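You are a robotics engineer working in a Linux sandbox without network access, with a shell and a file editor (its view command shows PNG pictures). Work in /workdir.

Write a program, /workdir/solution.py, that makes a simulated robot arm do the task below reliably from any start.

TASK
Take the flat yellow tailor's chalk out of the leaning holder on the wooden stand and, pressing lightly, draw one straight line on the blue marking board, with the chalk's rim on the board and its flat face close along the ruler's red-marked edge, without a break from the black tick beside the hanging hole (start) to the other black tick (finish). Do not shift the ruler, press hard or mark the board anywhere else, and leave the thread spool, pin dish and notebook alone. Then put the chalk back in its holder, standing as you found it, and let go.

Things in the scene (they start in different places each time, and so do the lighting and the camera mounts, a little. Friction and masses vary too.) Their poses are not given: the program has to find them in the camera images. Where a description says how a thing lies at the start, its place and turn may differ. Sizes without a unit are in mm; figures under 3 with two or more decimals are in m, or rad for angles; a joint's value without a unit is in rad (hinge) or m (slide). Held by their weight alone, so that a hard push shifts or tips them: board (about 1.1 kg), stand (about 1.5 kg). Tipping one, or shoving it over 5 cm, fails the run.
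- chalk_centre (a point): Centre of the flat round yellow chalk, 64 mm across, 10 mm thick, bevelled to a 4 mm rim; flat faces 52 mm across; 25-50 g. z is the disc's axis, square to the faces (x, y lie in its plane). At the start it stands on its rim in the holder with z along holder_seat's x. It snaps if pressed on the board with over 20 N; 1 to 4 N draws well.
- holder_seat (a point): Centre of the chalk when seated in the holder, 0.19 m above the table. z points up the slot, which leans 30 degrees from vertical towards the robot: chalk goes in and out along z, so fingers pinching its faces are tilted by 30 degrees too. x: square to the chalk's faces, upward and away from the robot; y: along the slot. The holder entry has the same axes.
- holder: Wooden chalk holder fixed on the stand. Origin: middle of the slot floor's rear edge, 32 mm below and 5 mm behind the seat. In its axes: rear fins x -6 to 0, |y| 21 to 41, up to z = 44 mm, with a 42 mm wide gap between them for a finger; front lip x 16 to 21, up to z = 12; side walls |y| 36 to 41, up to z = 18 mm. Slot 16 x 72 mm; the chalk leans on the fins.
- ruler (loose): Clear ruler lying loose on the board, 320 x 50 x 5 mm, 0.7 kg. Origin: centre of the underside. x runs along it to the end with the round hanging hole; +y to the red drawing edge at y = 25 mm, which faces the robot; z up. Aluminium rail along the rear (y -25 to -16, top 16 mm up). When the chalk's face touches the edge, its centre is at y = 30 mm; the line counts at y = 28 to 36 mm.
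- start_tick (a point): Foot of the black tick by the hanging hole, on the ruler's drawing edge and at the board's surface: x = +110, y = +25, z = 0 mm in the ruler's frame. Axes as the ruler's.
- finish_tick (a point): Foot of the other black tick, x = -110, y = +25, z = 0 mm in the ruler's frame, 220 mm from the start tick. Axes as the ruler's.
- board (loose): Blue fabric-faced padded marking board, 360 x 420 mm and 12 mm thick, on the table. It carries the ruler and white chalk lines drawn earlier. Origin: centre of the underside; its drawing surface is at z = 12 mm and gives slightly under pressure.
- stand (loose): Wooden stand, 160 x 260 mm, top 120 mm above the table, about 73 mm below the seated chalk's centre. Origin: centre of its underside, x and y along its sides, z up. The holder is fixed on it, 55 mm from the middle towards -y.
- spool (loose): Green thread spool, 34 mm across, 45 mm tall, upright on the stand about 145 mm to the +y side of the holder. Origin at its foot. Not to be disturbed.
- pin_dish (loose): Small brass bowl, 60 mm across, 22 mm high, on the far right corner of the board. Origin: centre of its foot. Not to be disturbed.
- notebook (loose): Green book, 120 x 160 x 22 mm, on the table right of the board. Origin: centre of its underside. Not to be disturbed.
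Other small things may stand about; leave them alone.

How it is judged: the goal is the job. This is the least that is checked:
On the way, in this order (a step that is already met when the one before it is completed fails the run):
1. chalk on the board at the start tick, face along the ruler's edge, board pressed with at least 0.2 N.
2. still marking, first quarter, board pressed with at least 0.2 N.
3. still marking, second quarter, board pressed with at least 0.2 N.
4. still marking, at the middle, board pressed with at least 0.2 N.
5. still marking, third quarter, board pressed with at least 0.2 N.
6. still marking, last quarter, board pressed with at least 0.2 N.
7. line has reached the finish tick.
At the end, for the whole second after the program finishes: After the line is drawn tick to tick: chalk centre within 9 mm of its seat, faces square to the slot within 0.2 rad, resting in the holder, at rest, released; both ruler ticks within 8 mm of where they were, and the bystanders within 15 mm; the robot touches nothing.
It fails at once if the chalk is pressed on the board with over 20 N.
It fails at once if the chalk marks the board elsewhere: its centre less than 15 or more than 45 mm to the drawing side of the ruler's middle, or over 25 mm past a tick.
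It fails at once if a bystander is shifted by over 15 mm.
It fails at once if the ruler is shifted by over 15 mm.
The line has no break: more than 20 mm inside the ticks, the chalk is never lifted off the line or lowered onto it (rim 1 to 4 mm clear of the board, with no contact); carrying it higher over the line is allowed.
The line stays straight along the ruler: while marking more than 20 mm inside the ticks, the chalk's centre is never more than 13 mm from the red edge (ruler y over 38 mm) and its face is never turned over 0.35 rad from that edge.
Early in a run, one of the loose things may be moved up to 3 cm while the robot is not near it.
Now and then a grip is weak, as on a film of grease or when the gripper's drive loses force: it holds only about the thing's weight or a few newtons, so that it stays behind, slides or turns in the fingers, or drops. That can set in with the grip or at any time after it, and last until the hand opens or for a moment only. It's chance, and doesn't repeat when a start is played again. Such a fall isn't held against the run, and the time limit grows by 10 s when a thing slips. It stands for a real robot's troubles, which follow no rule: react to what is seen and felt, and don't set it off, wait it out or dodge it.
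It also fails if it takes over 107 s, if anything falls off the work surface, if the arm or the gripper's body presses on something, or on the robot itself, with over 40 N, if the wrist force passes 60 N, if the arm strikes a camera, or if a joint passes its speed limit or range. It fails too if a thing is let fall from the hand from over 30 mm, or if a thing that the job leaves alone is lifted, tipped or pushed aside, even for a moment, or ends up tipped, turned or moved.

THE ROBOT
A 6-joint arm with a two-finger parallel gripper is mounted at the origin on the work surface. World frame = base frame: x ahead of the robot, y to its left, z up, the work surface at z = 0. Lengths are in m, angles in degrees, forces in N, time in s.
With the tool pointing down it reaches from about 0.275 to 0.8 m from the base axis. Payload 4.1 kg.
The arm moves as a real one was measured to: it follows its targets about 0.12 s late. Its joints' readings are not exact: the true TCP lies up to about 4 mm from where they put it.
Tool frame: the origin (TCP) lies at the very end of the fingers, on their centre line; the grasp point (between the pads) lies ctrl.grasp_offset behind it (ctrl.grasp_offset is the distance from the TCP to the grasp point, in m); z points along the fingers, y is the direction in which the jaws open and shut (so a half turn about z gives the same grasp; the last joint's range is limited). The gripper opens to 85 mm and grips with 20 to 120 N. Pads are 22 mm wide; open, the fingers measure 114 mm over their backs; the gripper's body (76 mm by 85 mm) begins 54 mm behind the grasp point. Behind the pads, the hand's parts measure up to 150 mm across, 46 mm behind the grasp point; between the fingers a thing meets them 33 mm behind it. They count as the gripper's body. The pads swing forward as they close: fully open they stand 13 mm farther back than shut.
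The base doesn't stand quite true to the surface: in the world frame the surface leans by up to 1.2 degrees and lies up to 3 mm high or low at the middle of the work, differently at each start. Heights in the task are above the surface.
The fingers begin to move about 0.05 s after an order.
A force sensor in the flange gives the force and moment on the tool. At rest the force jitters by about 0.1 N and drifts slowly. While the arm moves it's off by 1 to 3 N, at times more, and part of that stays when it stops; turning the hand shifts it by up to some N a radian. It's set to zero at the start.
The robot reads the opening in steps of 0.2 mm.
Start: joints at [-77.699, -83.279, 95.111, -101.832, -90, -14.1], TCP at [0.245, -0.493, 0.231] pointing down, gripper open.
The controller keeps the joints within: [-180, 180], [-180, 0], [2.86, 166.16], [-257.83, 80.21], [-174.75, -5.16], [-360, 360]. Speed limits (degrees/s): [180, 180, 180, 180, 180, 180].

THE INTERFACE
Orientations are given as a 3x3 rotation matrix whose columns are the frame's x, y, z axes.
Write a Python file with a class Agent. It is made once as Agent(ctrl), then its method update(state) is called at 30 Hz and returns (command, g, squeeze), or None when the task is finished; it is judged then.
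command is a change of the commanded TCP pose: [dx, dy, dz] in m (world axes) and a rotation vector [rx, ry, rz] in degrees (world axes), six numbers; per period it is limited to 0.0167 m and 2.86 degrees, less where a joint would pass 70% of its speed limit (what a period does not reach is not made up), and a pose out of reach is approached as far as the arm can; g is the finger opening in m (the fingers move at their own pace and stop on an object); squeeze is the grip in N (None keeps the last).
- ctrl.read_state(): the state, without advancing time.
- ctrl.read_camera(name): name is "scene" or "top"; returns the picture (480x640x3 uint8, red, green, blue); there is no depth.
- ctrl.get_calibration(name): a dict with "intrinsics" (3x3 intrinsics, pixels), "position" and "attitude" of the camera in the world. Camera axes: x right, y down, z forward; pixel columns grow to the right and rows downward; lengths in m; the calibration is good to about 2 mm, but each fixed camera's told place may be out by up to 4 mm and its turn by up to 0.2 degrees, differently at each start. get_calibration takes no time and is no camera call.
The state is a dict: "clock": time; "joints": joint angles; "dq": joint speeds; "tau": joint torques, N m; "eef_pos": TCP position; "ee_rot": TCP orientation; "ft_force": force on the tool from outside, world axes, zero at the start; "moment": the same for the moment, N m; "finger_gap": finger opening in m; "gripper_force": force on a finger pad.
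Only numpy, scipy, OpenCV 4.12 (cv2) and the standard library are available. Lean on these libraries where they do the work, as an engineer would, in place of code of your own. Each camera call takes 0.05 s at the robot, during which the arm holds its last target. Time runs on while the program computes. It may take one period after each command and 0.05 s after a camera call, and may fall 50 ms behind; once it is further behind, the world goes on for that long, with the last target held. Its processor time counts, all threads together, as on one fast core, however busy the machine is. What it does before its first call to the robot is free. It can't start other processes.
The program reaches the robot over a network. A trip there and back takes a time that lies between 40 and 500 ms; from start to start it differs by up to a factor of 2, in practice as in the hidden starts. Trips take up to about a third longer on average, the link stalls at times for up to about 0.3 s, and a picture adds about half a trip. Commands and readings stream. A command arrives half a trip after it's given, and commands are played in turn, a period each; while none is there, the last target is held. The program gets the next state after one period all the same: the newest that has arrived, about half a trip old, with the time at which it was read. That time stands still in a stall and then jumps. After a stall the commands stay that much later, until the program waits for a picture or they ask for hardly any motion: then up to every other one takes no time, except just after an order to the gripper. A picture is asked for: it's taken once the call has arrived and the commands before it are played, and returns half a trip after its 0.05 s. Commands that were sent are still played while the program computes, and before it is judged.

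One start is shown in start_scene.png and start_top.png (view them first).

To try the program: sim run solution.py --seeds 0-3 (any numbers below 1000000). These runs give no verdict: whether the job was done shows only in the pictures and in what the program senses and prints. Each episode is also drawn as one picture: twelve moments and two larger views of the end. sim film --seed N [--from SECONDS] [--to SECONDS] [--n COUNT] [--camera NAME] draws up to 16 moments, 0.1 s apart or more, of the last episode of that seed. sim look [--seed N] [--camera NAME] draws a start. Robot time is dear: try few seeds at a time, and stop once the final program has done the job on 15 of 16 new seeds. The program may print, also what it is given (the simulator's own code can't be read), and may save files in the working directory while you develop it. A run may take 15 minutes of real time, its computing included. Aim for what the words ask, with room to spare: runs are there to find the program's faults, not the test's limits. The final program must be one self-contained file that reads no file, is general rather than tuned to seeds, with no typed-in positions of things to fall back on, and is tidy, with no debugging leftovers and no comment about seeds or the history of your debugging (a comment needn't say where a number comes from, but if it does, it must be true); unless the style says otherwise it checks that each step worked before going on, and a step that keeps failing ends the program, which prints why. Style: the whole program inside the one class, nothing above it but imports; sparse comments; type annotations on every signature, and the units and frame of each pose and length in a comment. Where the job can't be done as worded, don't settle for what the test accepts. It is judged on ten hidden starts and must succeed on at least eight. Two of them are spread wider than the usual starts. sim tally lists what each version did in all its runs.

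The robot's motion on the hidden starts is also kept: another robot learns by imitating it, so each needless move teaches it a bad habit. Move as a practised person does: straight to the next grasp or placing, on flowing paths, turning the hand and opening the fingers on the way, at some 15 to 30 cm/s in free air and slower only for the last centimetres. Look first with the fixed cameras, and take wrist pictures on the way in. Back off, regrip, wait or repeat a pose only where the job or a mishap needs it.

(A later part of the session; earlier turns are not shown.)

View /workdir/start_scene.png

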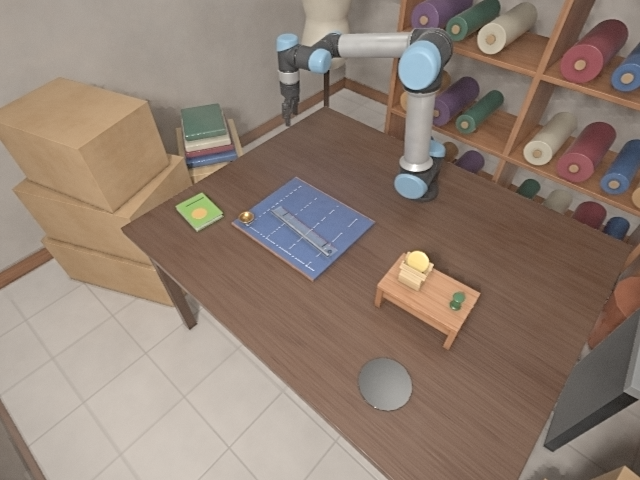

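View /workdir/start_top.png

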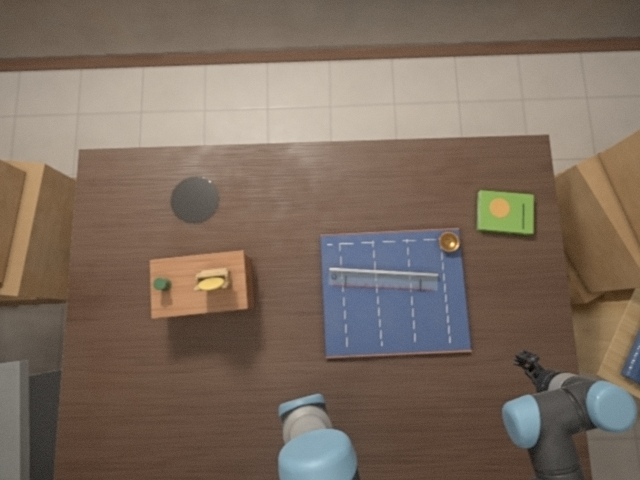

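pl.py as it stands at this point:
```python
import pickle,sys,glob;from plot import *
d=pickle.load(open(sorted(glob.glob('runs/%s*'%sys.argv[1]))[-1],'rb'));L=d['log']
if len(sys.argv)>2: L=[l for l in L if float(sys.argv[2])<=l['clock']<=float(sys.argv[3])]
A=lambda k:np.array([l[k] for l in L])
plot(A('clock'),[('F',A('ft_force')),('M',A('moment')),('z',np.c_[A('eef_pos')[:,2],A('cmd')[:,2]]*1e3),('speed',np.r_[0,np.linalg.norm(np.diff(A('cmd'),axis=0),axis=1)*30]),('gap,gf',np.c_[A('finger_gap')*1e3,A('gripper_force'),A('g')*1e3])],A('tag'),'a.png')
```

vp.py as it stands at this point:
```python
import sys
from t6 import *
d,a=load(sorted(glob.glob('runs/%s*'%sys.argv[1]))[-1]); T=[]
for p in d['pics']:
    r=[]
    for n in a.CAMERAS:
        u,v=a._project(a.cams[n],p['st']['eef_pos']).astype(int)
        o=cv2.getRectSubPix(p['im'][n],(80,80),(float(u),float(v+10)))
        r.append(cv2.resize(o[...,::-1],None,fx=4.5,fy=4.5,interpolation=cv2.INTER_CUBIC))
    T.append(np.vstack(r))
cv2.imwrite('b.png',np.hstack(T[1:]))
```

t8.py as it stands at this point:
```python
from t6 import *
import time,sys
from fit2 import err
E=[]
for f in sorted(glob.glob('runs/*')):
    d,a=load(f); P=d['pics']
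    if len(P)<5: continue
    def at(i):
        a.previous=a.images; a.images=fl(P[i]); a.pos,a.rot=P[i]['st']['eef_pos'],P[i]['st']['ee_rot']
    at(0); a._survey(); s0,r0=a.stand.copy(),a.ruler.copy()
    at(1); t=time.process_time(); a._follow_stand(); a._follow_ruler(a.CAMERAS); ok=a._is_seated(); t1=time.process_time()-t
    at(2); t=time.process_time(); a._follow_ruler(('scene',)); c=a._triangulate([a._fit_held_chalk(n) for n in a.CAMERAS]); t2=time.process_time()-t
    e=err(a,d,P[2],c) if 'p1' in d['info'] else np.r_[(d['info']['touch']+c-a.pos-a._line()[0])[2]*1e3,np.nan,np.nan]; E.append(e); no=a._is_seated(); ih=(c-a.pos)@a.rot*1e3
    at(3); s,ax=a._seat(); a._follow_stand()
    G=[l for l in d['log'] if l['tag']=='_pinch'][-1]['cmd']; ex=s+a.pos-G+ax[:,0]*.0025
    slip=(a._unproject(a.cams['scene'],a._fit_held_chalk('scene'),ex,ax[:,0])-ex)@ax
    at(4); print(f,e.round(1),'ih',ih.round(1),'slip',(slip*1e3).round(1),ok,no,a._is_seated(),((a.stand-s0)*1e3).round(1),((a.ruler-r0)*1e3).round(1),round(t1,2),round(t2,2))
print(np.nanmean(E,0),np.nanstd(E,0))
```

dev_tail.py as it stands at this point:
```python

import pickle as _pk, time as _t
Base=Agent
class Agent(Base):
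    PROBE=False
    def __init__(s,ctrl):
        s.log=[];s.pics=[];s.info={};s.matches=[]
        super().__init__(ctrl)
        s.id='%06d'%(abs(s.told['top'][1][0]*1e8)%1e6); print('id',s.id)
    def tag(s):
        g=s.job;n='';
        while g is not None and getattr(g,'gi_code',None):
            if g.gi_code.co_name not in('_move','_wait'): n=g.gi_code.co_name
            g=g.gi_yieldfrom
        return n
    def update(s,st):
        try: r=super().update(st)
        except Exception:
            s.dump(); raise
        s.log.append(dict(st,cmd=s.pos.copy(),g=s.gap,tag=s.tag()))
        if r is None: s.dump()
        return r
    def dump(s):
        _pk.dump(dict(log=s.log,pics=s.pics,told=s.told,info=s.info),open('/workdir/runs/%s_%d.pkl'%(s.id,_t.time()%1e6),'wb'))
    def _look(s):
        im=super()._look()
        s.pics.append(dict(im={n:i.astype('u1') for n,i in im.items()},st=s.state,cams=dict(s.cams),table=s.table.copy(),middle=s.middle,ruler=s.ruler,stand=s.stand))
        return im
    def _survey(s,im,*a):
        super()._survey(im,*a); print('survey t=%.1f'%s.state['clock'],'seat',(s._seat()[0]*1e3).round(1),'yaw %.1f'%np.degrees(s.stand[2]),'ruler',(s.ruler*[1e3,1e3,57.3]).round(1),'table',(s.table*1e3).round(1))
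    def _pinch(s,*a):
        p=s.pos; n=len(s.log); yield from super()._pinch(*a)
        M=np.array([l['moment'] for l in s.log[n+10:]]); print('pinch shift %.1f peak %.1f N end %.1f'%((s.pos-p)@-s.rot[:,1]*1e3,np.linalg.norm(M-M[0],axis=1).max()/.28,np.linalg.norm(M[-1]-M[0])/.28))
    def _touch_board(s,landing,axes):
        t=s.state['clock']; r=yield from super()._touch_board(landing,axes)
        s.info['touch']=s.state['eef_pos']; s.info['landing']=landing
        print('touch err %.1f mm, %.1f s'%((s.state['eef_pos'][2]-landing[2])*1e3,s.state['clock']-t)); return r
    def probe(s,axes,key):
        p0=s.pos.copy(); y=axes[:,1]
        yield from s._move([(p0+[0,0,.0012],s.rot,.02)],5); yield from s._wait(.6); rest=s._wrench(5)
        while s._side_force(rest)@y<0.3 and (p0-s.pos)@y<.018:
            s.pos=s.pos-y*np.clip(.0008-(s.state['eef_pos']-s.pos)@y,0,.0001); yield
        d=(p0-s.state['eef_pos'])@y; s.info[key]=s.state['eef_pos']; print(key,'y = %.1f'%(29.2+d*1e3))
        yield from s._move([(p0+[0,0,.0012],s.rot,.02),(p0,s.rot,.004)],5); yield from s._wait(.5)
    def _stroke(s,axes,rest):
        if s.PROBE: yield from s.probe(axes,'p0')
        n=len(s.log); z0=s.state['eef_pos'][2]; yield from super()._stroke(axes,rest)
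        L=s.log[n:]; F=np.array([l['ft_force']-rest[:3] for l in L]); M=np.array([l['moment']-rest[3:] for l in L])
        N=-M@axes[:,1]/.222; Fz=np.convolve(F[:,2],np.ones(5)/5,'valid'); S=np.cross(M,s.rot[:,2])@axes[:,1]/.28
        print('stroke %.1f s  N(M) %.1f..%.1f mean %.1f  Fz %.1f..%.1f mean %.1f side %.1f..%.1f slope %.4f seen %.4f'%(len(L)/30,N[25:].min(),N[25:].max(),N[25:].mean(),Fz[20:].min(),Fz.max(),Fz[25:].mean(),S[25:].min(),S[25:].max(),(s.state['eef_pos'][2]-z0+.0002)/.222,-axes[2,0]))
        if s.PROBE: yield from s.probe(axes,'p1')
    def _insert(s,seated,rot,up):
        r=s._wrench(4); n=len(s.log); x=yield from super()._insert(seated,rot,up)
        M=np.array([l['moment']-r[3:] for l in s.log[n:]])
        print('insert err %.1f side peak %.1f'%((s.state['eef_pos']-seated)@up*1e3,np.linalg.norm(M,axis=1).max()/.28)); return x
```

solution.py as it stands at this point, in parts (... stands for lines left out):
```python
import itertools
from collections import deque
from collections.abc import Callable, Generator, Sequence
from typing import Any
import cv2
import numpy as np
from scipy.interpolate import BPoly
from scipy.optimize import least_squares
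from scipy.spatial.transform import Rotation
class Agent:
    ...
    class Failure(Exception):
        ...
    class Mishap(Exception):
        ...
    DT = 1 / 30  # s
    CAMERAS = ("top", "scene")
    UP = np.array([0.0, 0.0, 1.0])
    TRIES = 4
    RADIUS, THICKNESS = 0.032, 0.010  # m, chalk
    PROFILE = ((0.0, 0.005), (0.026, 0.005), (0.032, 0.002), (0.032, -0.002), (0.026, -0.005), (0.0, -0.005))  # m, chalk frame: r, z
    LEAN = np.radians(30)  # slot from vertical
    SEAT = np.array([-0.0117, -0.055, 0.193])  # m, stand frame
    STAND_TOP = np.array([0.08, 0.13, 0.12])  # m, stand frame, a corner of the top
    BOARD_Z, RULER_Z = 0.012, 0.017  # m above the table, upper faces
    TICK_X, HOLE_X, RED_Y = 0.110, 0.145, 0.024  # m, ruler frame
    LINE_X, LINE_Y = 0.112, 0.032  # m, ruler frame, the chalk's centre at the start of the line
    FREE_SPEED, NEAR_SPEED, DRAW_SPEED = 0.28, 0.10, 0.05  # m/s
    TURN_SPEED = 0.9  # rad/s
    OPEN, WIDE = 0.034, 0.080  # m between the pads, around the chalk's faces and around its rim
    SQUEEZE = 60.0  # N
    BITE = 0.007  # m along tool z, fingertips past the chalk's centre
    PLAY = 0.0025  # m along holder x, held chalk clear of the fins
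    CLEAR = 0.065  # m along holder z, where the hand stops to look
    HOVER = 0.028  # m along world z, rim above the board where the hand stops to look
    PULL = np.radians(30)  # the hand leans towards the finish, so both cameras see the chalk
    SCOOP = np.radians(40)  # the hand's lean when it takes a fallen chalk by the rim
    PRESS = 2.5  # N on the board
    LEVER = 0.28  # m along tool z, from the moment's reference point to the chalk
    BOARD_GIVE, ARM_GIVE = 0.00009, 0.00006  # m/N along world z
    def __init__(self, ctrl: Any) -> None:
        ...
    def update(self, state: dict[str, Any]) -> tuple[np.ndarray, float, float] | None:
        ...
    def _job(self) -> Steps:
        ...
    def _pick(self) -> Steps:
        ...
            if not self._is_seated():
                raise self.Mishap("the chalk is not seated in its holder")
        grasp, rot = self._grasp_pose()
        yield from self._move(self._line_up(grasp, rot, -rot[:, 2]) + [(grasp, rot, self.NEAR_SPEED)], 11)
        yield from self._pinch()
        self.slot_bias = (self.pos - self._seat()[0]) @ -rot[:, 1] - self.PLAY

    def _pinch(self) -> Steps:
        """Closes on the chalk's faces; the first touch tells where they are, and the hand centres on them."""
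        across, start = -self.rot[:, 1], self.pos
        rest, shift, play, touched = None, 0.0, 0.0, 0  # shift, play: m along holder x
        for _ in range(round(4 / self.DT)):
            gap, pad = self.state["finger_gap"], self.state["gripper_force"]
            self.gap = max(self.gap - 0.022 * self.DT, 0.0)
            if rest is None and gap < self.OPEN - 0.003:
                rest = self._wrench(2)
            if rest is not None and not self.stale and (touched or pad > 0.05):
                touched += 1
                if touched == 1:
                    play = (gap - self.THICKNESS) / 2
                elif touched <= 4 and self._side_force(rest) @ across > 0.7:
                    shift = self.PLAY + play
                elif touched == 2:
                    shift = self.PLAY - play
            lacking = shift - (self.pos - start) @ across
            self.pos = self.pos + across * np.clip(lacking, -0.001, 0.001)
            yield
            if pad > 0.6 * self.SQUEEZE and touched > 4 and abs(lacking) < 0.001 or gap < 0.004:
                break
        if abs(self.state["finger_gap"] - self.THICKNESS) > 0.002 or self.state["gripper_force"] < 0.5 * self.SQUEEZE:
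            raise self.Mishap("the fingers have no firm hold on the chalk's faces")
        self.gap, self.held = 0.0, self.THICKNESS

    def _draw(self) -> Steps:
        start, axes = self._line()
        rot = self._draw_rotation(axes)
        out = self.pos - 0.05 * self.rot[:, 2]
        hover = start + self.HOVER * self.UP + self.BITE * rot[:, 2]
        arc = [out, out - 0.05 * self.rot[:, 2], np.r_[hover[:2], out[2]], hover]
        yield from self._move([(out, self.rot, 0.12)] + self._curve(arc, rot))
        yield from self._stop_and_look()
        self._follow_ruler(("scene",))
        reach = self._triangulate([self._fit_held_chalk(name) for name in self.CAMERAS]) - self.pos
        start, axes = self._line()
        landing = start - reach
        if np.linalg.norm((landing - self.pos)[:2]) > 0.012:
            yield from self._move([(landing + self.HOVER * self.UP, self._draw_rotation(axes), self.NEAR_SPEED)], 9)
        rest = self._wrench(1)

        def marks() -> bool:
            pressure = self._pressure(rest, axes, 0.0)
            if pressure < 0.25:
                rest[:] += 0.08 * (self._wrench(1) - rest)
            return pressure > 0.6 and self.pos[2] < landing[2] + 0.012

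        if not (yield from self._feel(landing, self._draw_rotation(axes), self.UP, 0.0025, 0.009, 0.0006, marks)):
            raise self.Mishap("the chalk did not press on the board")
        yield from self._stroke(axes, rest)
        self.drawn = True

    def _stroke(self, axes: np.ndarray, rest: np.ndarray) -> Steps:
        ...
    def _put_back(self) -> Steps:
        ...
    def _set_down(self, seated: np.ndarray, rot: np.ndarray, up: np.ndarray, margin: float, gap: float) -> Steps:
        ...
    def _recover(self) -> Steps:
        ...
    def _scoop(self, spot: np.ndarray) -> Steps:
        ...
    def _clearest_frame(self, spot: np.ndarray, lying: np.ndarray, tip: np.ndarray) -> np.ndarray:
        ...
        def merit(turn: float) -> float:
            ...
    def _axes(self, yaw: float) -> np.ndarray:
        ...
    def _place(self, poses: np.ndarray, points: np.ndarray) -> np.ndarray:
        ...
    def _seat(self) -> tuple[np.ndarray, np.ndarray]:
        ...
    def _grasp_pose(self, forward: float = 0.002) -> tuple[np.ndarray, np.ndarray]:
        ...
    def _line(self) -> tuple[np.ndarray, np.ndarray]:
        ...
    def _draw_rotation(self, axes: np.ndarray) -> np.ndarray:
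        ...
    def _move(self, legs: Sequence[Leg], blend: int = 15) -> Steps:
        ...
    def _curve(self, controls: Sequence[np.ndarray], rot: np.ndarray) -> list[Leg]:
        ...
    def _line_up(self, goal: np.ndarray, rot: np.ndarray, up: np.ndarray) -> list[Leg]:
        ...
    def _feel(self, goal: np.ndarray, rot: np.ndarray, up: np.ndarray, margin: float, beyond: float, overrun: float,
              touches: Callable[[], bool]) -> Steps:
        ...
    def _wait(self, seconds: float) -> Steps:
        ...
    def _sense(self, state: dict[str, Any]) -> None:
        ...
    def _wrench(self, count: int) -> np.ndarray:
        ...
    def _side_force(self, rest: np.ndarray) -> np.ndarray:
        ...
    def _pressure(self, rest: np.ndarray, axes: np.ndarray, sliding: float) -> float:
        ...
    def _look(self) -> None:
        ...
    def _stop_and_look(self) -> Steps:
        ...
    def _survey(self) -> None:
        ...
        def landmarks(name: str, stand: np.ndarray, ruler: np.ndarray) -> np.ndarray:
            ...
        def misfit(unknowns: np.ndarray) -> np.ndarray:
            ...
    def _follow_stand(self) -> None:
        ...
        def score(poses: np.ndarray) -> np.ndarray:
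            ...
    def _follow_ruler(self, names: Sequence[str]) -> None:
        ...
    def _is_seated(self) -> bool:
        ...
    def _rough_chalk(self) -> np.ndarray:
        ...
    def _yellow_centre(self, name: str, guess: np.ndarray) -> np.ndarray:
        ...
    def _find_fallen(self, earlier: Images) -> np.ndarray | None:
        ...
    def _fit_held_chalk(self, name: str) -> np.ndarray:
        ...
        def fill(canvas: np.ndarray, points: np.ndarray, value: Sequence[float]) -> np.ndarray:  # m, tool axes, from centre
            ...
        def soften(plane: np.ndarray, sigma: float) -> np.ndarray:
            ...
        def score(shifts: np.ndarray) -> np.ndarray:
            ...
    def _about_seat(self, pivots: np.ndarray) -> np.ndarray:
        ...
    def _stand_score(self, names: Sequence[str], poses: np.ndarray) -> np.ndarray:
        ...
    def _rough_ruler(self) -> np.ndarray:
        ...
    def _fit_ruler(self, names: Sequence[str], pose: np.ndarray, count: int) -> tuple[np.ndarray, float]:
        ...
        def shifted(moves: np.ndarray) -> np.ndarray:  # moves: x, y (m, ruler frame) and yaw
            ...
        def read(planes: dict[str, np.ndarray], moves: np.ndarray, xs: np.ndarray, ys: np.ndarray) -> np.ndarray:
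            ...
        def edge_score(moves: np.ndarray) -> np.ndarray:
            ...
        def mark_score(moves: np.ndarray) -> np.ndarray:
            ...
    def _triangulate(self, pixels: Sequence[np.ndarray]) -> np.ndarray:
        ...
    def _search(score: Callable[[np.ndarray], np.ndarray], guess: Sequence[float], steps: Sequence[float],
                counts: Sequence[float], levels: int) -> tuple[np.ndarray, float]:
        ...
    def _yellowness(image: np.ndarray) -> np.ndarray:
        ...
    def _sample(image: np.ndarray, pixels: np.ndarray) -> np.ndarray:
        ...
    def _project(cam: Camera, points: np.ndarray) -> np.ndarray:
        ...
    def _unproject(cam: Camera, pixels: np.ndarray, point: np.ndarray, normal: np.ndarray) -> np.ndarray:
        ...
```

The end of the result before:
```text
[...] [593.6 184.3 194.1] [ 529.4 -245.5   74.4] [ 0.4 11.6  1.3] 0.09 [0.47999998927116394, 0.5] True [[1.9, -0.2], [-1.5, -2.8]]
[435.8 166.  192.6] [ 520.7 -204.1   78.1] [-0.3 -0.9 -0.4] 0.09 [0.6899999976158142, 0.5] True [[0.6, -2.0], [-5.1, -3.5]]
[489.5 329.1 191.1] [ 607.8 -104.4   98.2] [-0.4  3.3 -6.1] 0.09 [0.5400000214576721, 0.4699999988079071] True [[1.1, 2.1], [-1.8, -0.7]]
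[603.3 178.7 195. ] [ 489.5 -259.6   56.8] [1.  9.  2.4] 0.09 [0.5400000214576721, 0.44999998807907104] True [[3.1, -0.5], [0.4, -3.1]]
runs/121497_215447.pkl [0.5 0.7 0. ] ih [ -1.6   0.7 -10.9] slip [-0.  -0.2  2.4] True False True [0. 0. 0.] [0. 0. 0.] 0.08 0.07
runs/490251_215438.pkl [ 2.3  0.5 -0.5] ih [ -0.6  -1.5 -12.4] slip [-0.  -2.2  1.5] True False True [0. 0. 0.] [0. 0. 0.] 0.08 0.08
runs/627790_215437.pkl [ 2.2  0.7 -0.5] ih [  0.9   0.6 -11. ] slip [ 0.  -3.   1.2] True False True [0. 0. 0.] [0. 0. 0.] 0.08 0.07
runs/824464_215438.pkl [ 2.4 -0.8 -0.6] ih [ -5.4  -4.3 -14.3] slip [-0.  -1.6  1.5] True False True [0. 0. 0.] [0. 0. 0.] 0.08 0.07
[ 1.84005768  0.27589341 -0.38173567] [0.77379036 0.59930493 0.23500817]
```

```bash
cd /workdir; python3 - <<'E'
s=open('dev_tail.py').read()
i=s.index('    def _look(s)'); j=s.index('    def _pinch')
s=s[:i]+'''    def _look(s):
        super()._look()
        s.pics.append(dict(im={n:i.astype('u1') for n,i in s.images.items()},st=s.state,cams=dict(s.cams),table=s.table.copy(),middle=s.middle,ruler=s.ruler,stand=s.stand))
        if len(s.pics)==3 or len(s.pics)==4: s.dump()
    def _survey(s):
        super()._survey(); print('lag %.2f'%s.lag,'seat',(s._seat()[0]*1e3).round(1),'yaw %.1f'%np.degrees(s.stand[2]),'ruler',(s.ruler*[1e3,1e3,57.3]).round(1),'table',(s.table*1e3).round(1))
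    def _follow_stand(s):
        p=s.stand; super()._follow_stand()
        if p is not s.stand: print('STAND moved t=%.1f'%s.state['clock'],((s.stand-p)*[1e3,1e3,57.3]).round(1))
    def _follow_ruler(s,n):
        p=s.ruler; super()._follow_ruler(n)
        if p is not s.ruler: print('RULER moved t=%.1f'%s.state['clock'],((s.ruler-p)*[1e3,1e3,57.3]).round(1))
    def _triangulate(s,px):
        c=super()._triangulate(px); print('in hand',((c-s.pos)@s.rot*1e3).round(1)); return c
    def _feel(s,goal,rot,up,*a):
        t=s.state['clock']; f=s._wrench(1); r=yield from super()._feel(goal,rot,up,*a)
        if up is s.UP: s.info['touch']=s.state['eef_pos']
        print('feel t=%.1f'%t,r,'margin',a[0],'err %.1f mm, %.1f s'%((s.state['eef_pos']-goal)@up*1e3,s.state['clock']-t)); return r
'''+s[j:]
i=s.index('    def _touch_board'); j=s.index('    def probe'); s=s[:i]+s[j:]
s=s[:s.index('    def _insert')]
s=s.replace("'/workdir/runs/%s_%d.pkl'%(s.id,_t.time()%1e6)","s.fn").replace("print('id',s.id)","print('id',s.id); s.fn='/workdir/runs/%s_%d.pkl'%(s.id,_t.time()%1e6)")
s=s.replace("if len(s.pics)==3 or len(s.pics)==4: s.dump()","if len(s.pics)>3: s.dump()")
open('dev_tail.py','w').write(s)
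E
sed -i 's/self.UP, 0.0025, 0.009, 0.0006/self.UP, 0.004, 0.009, 0.0006/' solution.py
cat > mk.sh <<'E'
cat solution.py dev_tail.py > dev.py; sed 's/PROBE=False/PROBE=True/' dev.py > probe.py
E
sh mk.sh; sim run probe.py --seeds 4-9 | grep -v -e 'drawn,' -e printed
```

```text
seed 4: ran (38.59 s, 0.23 s of it while the program computed)
  peaks (forces smoothed over 0.04 s; joint_speed as a share of its limit): {'wrist_N': 11.11, 'joint_speed': 0.31}
    id 720415
    lag 0.38 seat [568.3 190.6 193.2] yaw -0.7 ruler [ 533.5 -160.4   74.7] table [ 0.6  0.2 -1.9]
    pinch shift 2.1 peak 0.3 N end 0.3
    in hand [ 3.9  0.6 -8.3]
    feel t=10.2 True margin 0.004 err -1.9 mm, 5.7 s
    p0 y = 31.9
    stroke 5.7 s  N(M) 2.3..2.8 mean 2.5  Fz 2.0..2.9 mean 2.5 side -0.1..0.1 slope 0.0076 seen 0.0018
    p1 y = 34.0
    feel t=32.6 False margin 0.002 err 0.0 mm, 2.7 s
    Done: the line is drawn and the chalk is back in its holder.
seed 5: ran (35.74 s, 0.23 s of it while the program computed)
  peaks (forces smoothed over 0.04 s; joint_speed as a share of its limit): {'wrist_N': 11.74, 'joint_speed': 0.41}
    id 112276
    lag 0.39 seat [377.4 285.6 196.5] yaw -7.4 ruler [ 569.7 -167.2   75.2] table [ 0.8 -9.1  7.7]
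    pinch shift -3.0 peak 0.4 N end 0.2
    in hand [ -3.4  -2.2 -15.8]
    feel t=10.9 True margin 0.004 err 3.3 mm, 2.6 s
    p0 y = 31.2
    stroke 5.8 s  N(M) 1.7..2.6 mean 2.3  Fz 1.2..3.2 mean 2.5 side -0.1..0.2 slope -0.0155 seen -0.0051
    p1 y = 32.4
    feel t=29.8 True margin 0.002 err -0.3 mm, 2.6 s
    Done: the line is drawn and the chalk is back in its holder.
seed 6: ran (38.59 s, 0.23 s of it while the program computed)
  peaks (forces smoothed over 0.04 s; joint_speed as a share of its limit): {'wrist_N': 11.99, 'joint_speed': 0.32}
    id 661412
    lag 0.43 seat [526.6 211.3 193.8] yaw 10.1 ruler [ 513.5 -147.8   99. ] table [0.1 0.5 3.4]
    pinch shift 1.8 peak 0.4 N end 0.4
    in hand [ 0.5 -1.3 -8.8]
    feel t=10.7 True margin 0.004 err -0.1 mm, 5.3 s
    p0 y = 30.9
    stroke 6.0 s  N(M) 2.3..3.1 mean 2.7  Fz 2.1..3.3 mean 2.7 side -0.2..0.0 slope -0.0053 seen -0.0033
    p1 y = 31.9
    feel t=32.4 True margin 0.002 err -0.3 mm, 2.8 s
    Done: the line is drawn and the chalk is back in its holder.
seed 7: ran (35.12 s, 0.25 s of it while the program computed)
  peaks (forces smoothed over 0.04 s; joint_speed as a share of its limit): {'wrist_N': 11.91, 'joint_speed': 0.36}
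    id 765817
    lag 0.38 seat [500.3 136.3 195.3] yaw -6.4 ruler [ 613.1 -233.5   95. ] table [ 0.8 -3.8  7.1]
    pinch shift -0.7 peak 0.3 N end 0.1
    in hand [  2.    1.7 -12.9]
    feel t=9.8 True margin 0.004 err 0.8 mm, 4.2 s
    p0 y = 31.4
    stroke 5.7 s  N(M) 1.0..4.0 mean 2.5  Fz 0.4..4.0 mean 2.3 side -0.0..0.1 slope -0.0192 seen -0.0074
    p1 y = 31.1
    feel t=29.3 True margin 0.002 err -0.5 mm, 2.5 s
    Done: the line is drawn and the chalk is back in its holder.
seed 8: ran (18.3 s, 0.15 s of it while the program computed)
  peaks (forces smoothed over 0.04 s; joint_speed as a share of its limit): {'wrist_N': 2.3, 'joint_speed': 0.39}
    id 914507
    lag 0.44 seat [436.1 165.8 192.7] yaw -7.2 ruler [ 520.8 -204.1   78.1] table [-0.3 -1.2 -0.3]
    pinch shift -1.9 peak 0.3 N end 0.0
    Mishap: the chalk slipped out of the fingers.
    pinch shift -2.3 peak 0.3 N end 0.0
    Stopped: the ruler is not seen any more.
seed 9: ran (38.98 s, 0.2 s of it while the program computed)
  peaks (forces smoothed over 0.04 s; joint_speed as a share of its limit): {'wrist_N': 11.43, 'joint_speed': 0.37}
    id 618683
    lag 0.46 seat [519.8 254.1 192.6] yaw -12.6 ruler [ 528.5 -249.7   70. ] table [ 0.1  0.3 -1.9]
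    pinch shift -3.3 peak 0.8 N end 0.1
    in hand [-3.2 -4.4 -6.6]
    feel t=11.6 True margin 0.004 err 3.3 mm, 3.0 s
    p0 y = 32.1
    stroke 6.0 s  N(M) 2.3..3.1 mean 2.6  Fz 2.4..3.8 mean 3.2 side -0.1..0.0 slope 0.0124 seen 0.0016
    p1 y = 32.8
    feel t=32.9 True margin 0.002 err 2.8 mm, 2.3 s
    Done: the line is drawn and the chalk is back in its holder.
6 run
```

```bash
cd /workdir; python3 pl.py 765817 5 36; python3 vp.py 914507; python3 t8.py
```

View /workdir/a.png

```bash
cd /workdir; ls -t pics | head -7; sim film --seed 8 --from 6 --to 18.3 --n 16
```

```text
runs/112276_215787.pkl [ 3.5  0.8 -0.4] ih [ -3.4  -2.3 -16. ] slip [ 0.  -0.6  3.9] True False True [0. 0. 0.] [0. 0. 0.] 0.09 0.08
runs/121497_215447.pkl [0.5 0.7 0. ] ih [ -1.6   0.7 -10.9] slip [-0.  -0.2  2.4] True False True [0. 0. 0.] [0. 0. 0.] 0.08 0.08
runs/490251_215438.pkl [ 2.3  0.5 -0.5] ih [ -0.6  -1.5 -12.4] slip [-0.  -2.2  1.5] True False True [0. 0. 0.] [0. 0. 0.] 0.07 0.07
runs/618683_215845.pkl [ 3.3 -0.1 -0.8] ih [-3.2 -4.4 -6.6] slip [-0.  -1.9 -1.3] True False True [0. 0. 0.] [0. 0. 0.] 0.08 0.06
runs/627790_215437.pkl [ 2.2  0.7 -0.5] ih [  0.9   0.6 -11. ] slip [ 0.  -3.   1.2] True False True [0. 0. 0.] [0. 0. 0.] 0.09 0.08
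runs/661412_215786.pkl [-0.1  1.1  0.1] ih [ 0.5 -1.3 -8.8] slip [0.  0.  1.6] True False True [0. 0. 0.] [0. 0. 0.] 0.09 0.08
runs/720415_215785.pkl [-1.9  0.1 -2. ] ih [ 3.9  0.6 -8.3] slip [0.  0.8 2.7] True False True [0. 0. 0.] [0. 0. 0.] 0.08 0.07
runs/765817_215786.pkl [0.8 0.6 0.9] ih [  2.    1.7 -12.9] slip [-0.   0.6  3.6] True False True [0. 0. 0.] [0. 0. 0.] 0.09 0.08
runs/824464_215438.pkl [ 2.4 -0.8 -0.6] ih [ -5.4  -4.3 -14.3] slip [-0.  -1.6  1.5] True False True [0. 0. 0.] [0. 0. 0.] 0.09 0.08
Traceback (most recent call last):
  File "/workdir/t8.py", line 12, in <module>
    at(2); t=time.process_time(); a._follow_ruler(('scene',)); c=a._triangulate([a._fit_held_chalk(n) for n in a.CAMERAS]); t2=time.process_time()-t
                                  ~~~~~~~~~~~~~~~^^^^^^^^^^^^
  File "/workdir/solution.py", line 518, in _follow_ruler
    raise self.Failure("the ruler is not seen any more")
solution.Agent.Failure: the ruler is not seen any more
```

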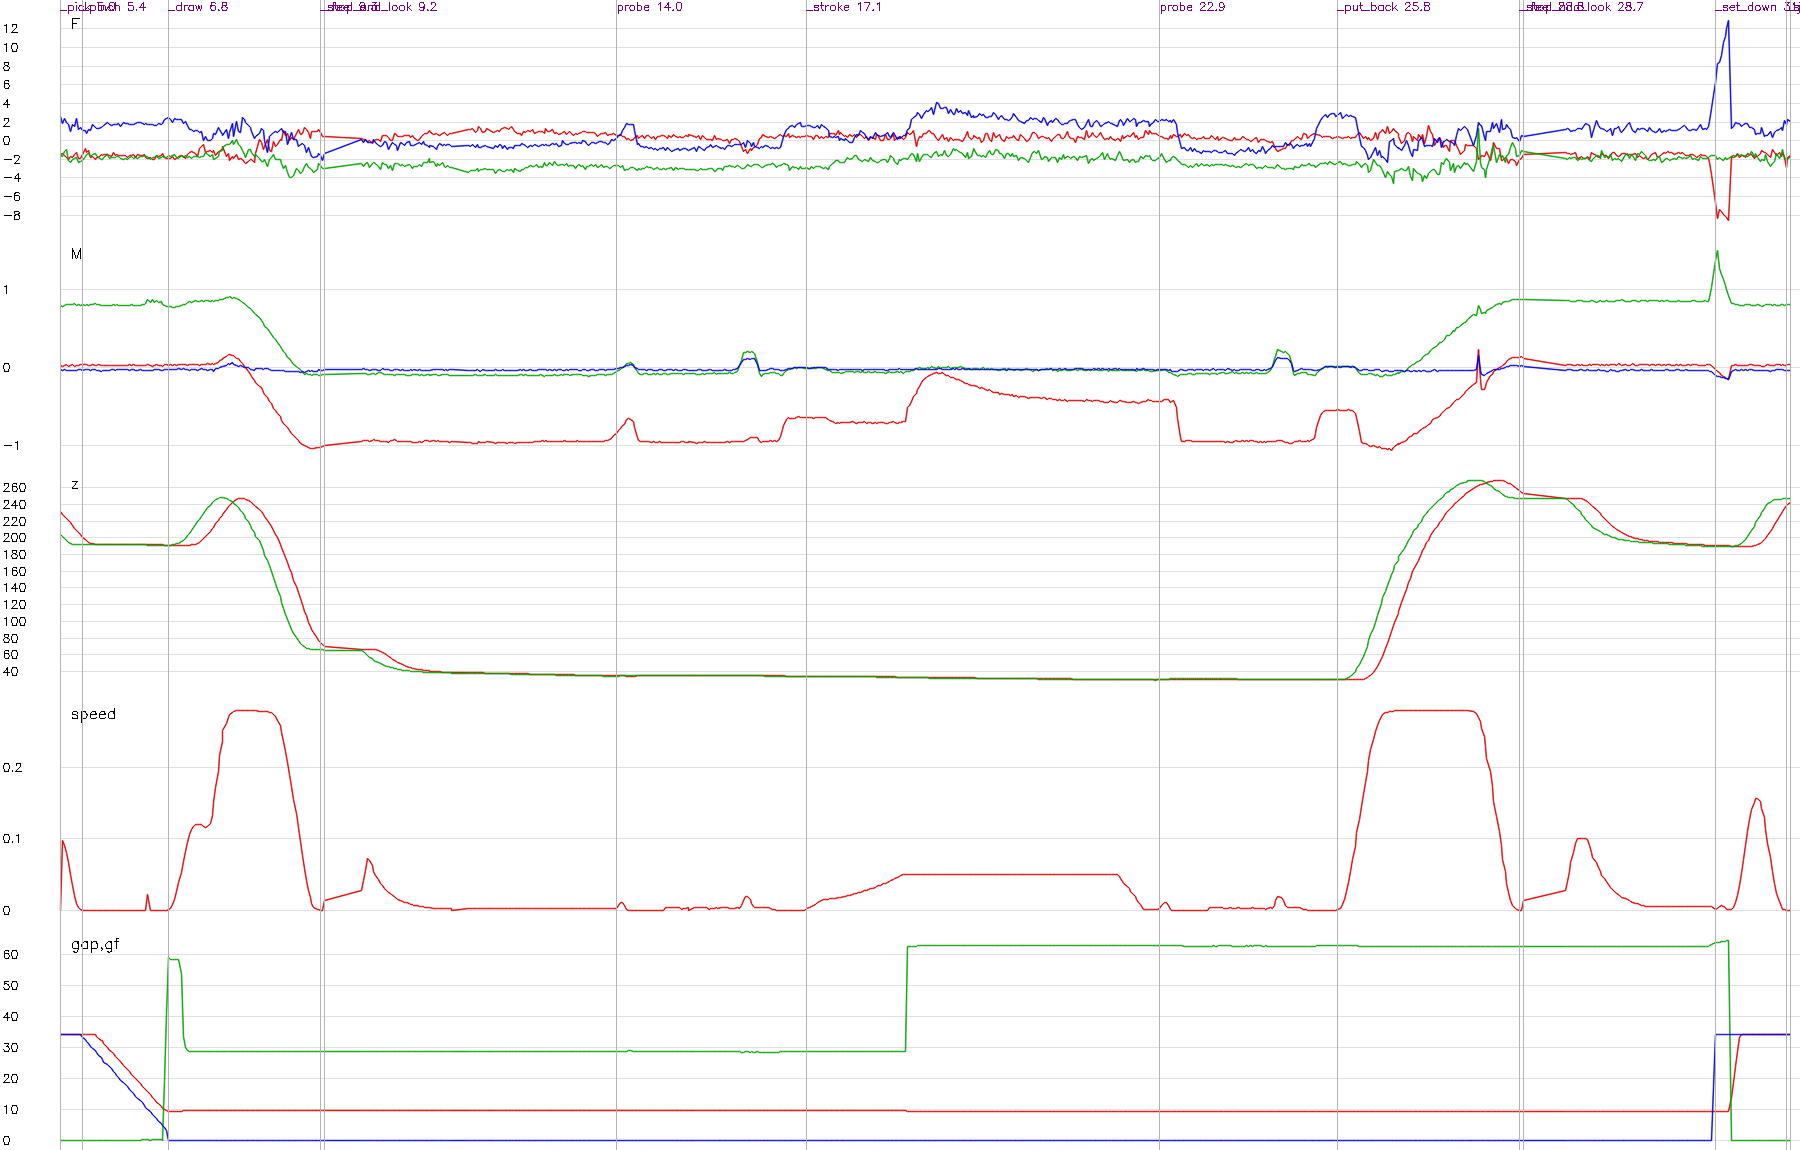

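```text
film_31_9.png
film_31_8.png
film_31_7.png
film_31_6.png
film_31_5.png
film_31_4.png
film_25_4.png
picture: /workdir/pics/part_0_8.png
```

View /workdir/pics/part_0_8.png

View /workdir/b.png

```bash
cd /workdir; cat > gf.py <<'E'
import pickle,glob,numpy as np,sys
for f in sorted(glob.glob('runs*/*')):
    L=pickle.load(open(f,'rb'))['log']; out=[];last=-99
    for l in L:
        if abs(l['gripper_force']-last)>12: last=l['gripper_force']; out.append('%.1f:%.0f/%.1f'%(l['clock'],last,l['finger_gap']*1e3))
    print(f,*out)
E
python3 gf.py; python3 pl.py 914507 5 19
```

View /workdir/a.png

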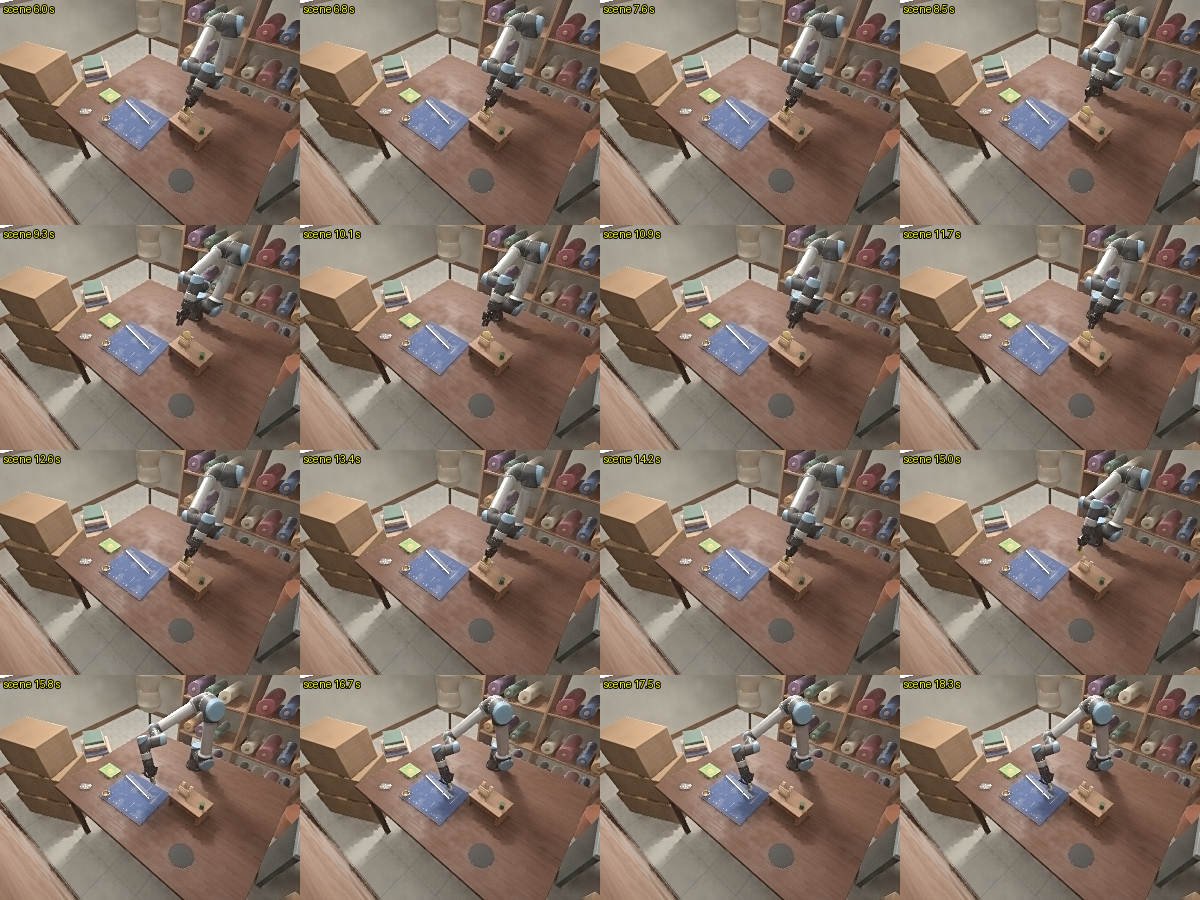

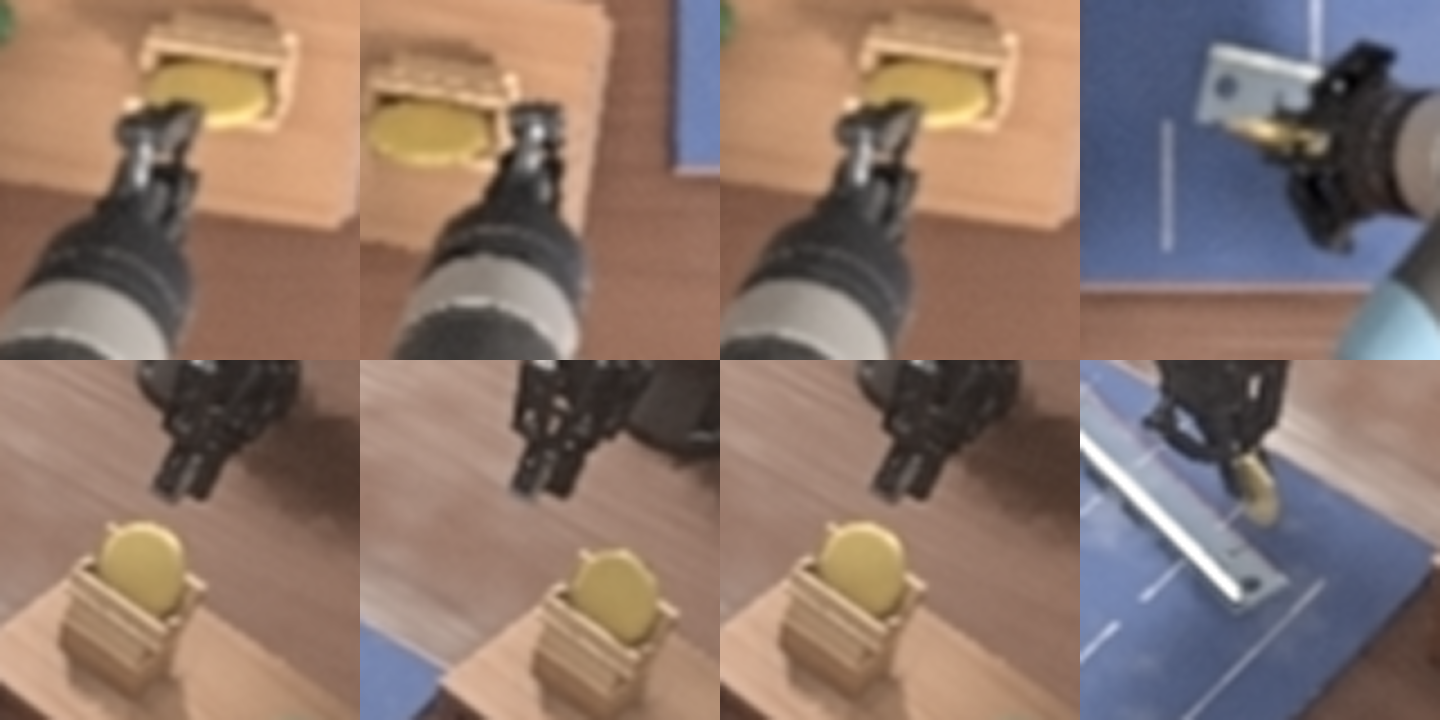

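```text
runs/112276_215787.pkl 0.0:0/85.4 7.3:27/9.6 7.3:49/9.4 32.7:0/10.7
runs/121497_215447.pkl 0.0:0/85.4 8.1:16/9.8 8.1:31/9.6 8.2:50/9.3 44.0:0/10.5
runs/490251_215438.pkl 0.0:0/85.4 8.6:19/9.8 8.7:32/9.6 8.7:58/9.3 44.8:23/9.8 44.8:0/14.0
runs/618683_215845.pkl 0.0:0/85.4 7.8:19/9.8 7.8:45/9.4 7.8:58/9.1 35.6:33/9.6 35.6:0/13.7
runs/627790_215437.pkl 0.0:0/85.4 7.7:19/9.8 7.8:38/9.4 7.8:56/9.3 41.7:0/11.7
runs/661412_215786.pkl 0.0:0/85.4 7.4:20/9.8 7.5:59/9.3 35.5:0/10.7
runs/720415_215785.pkl 0.0:0/85.4 7.1:19/9.8 7.1:40/9.4 7.2:58/9.1 35.6:25/9.8 35.7:0/11.5
runs/765817_215786.pkl 0.0:0/85.4 6.7:19/9.8 6.7:40/9.4 6.8:59/9.3 7.0:33/9.6 18.8:63/9.1 32.1:0/13.8
runs/824464_215438.pkl 0.0:0/85.4 8.1:31/9.6 8.1:50/9.3 41.4:25/9.8 41.4:0/13.8
runs/914507_215836.pkl 0.0:0/85.4 7.3:46/9.4 7.3:58/9.3 7.5:18/9.8 7.6:4/10.0 13.6:25/9.6 13.6:41/9.4 13.7:58/9.3
runs_old/121497_215221.pkl 0.0:0/85.4 8.2:18/9.8 8.2:54/9.3 30.6:26/9.6 30.7:0/13.8
runs_old/490251_215225.pkl 0.0:0/85.4 8.7:18/9.8 8.7:38/9.4 8.7:56/9.3 8.9:18/9.8 9.0:2/10.0 9.3:62/9.1 35.2:0/13.8
runs_old/627790_215226.pkl 0.0:0/85.4 7.7:16/9.8 7.7:37/9.4 7.8:56/9.3 38.0:0/11.5
```

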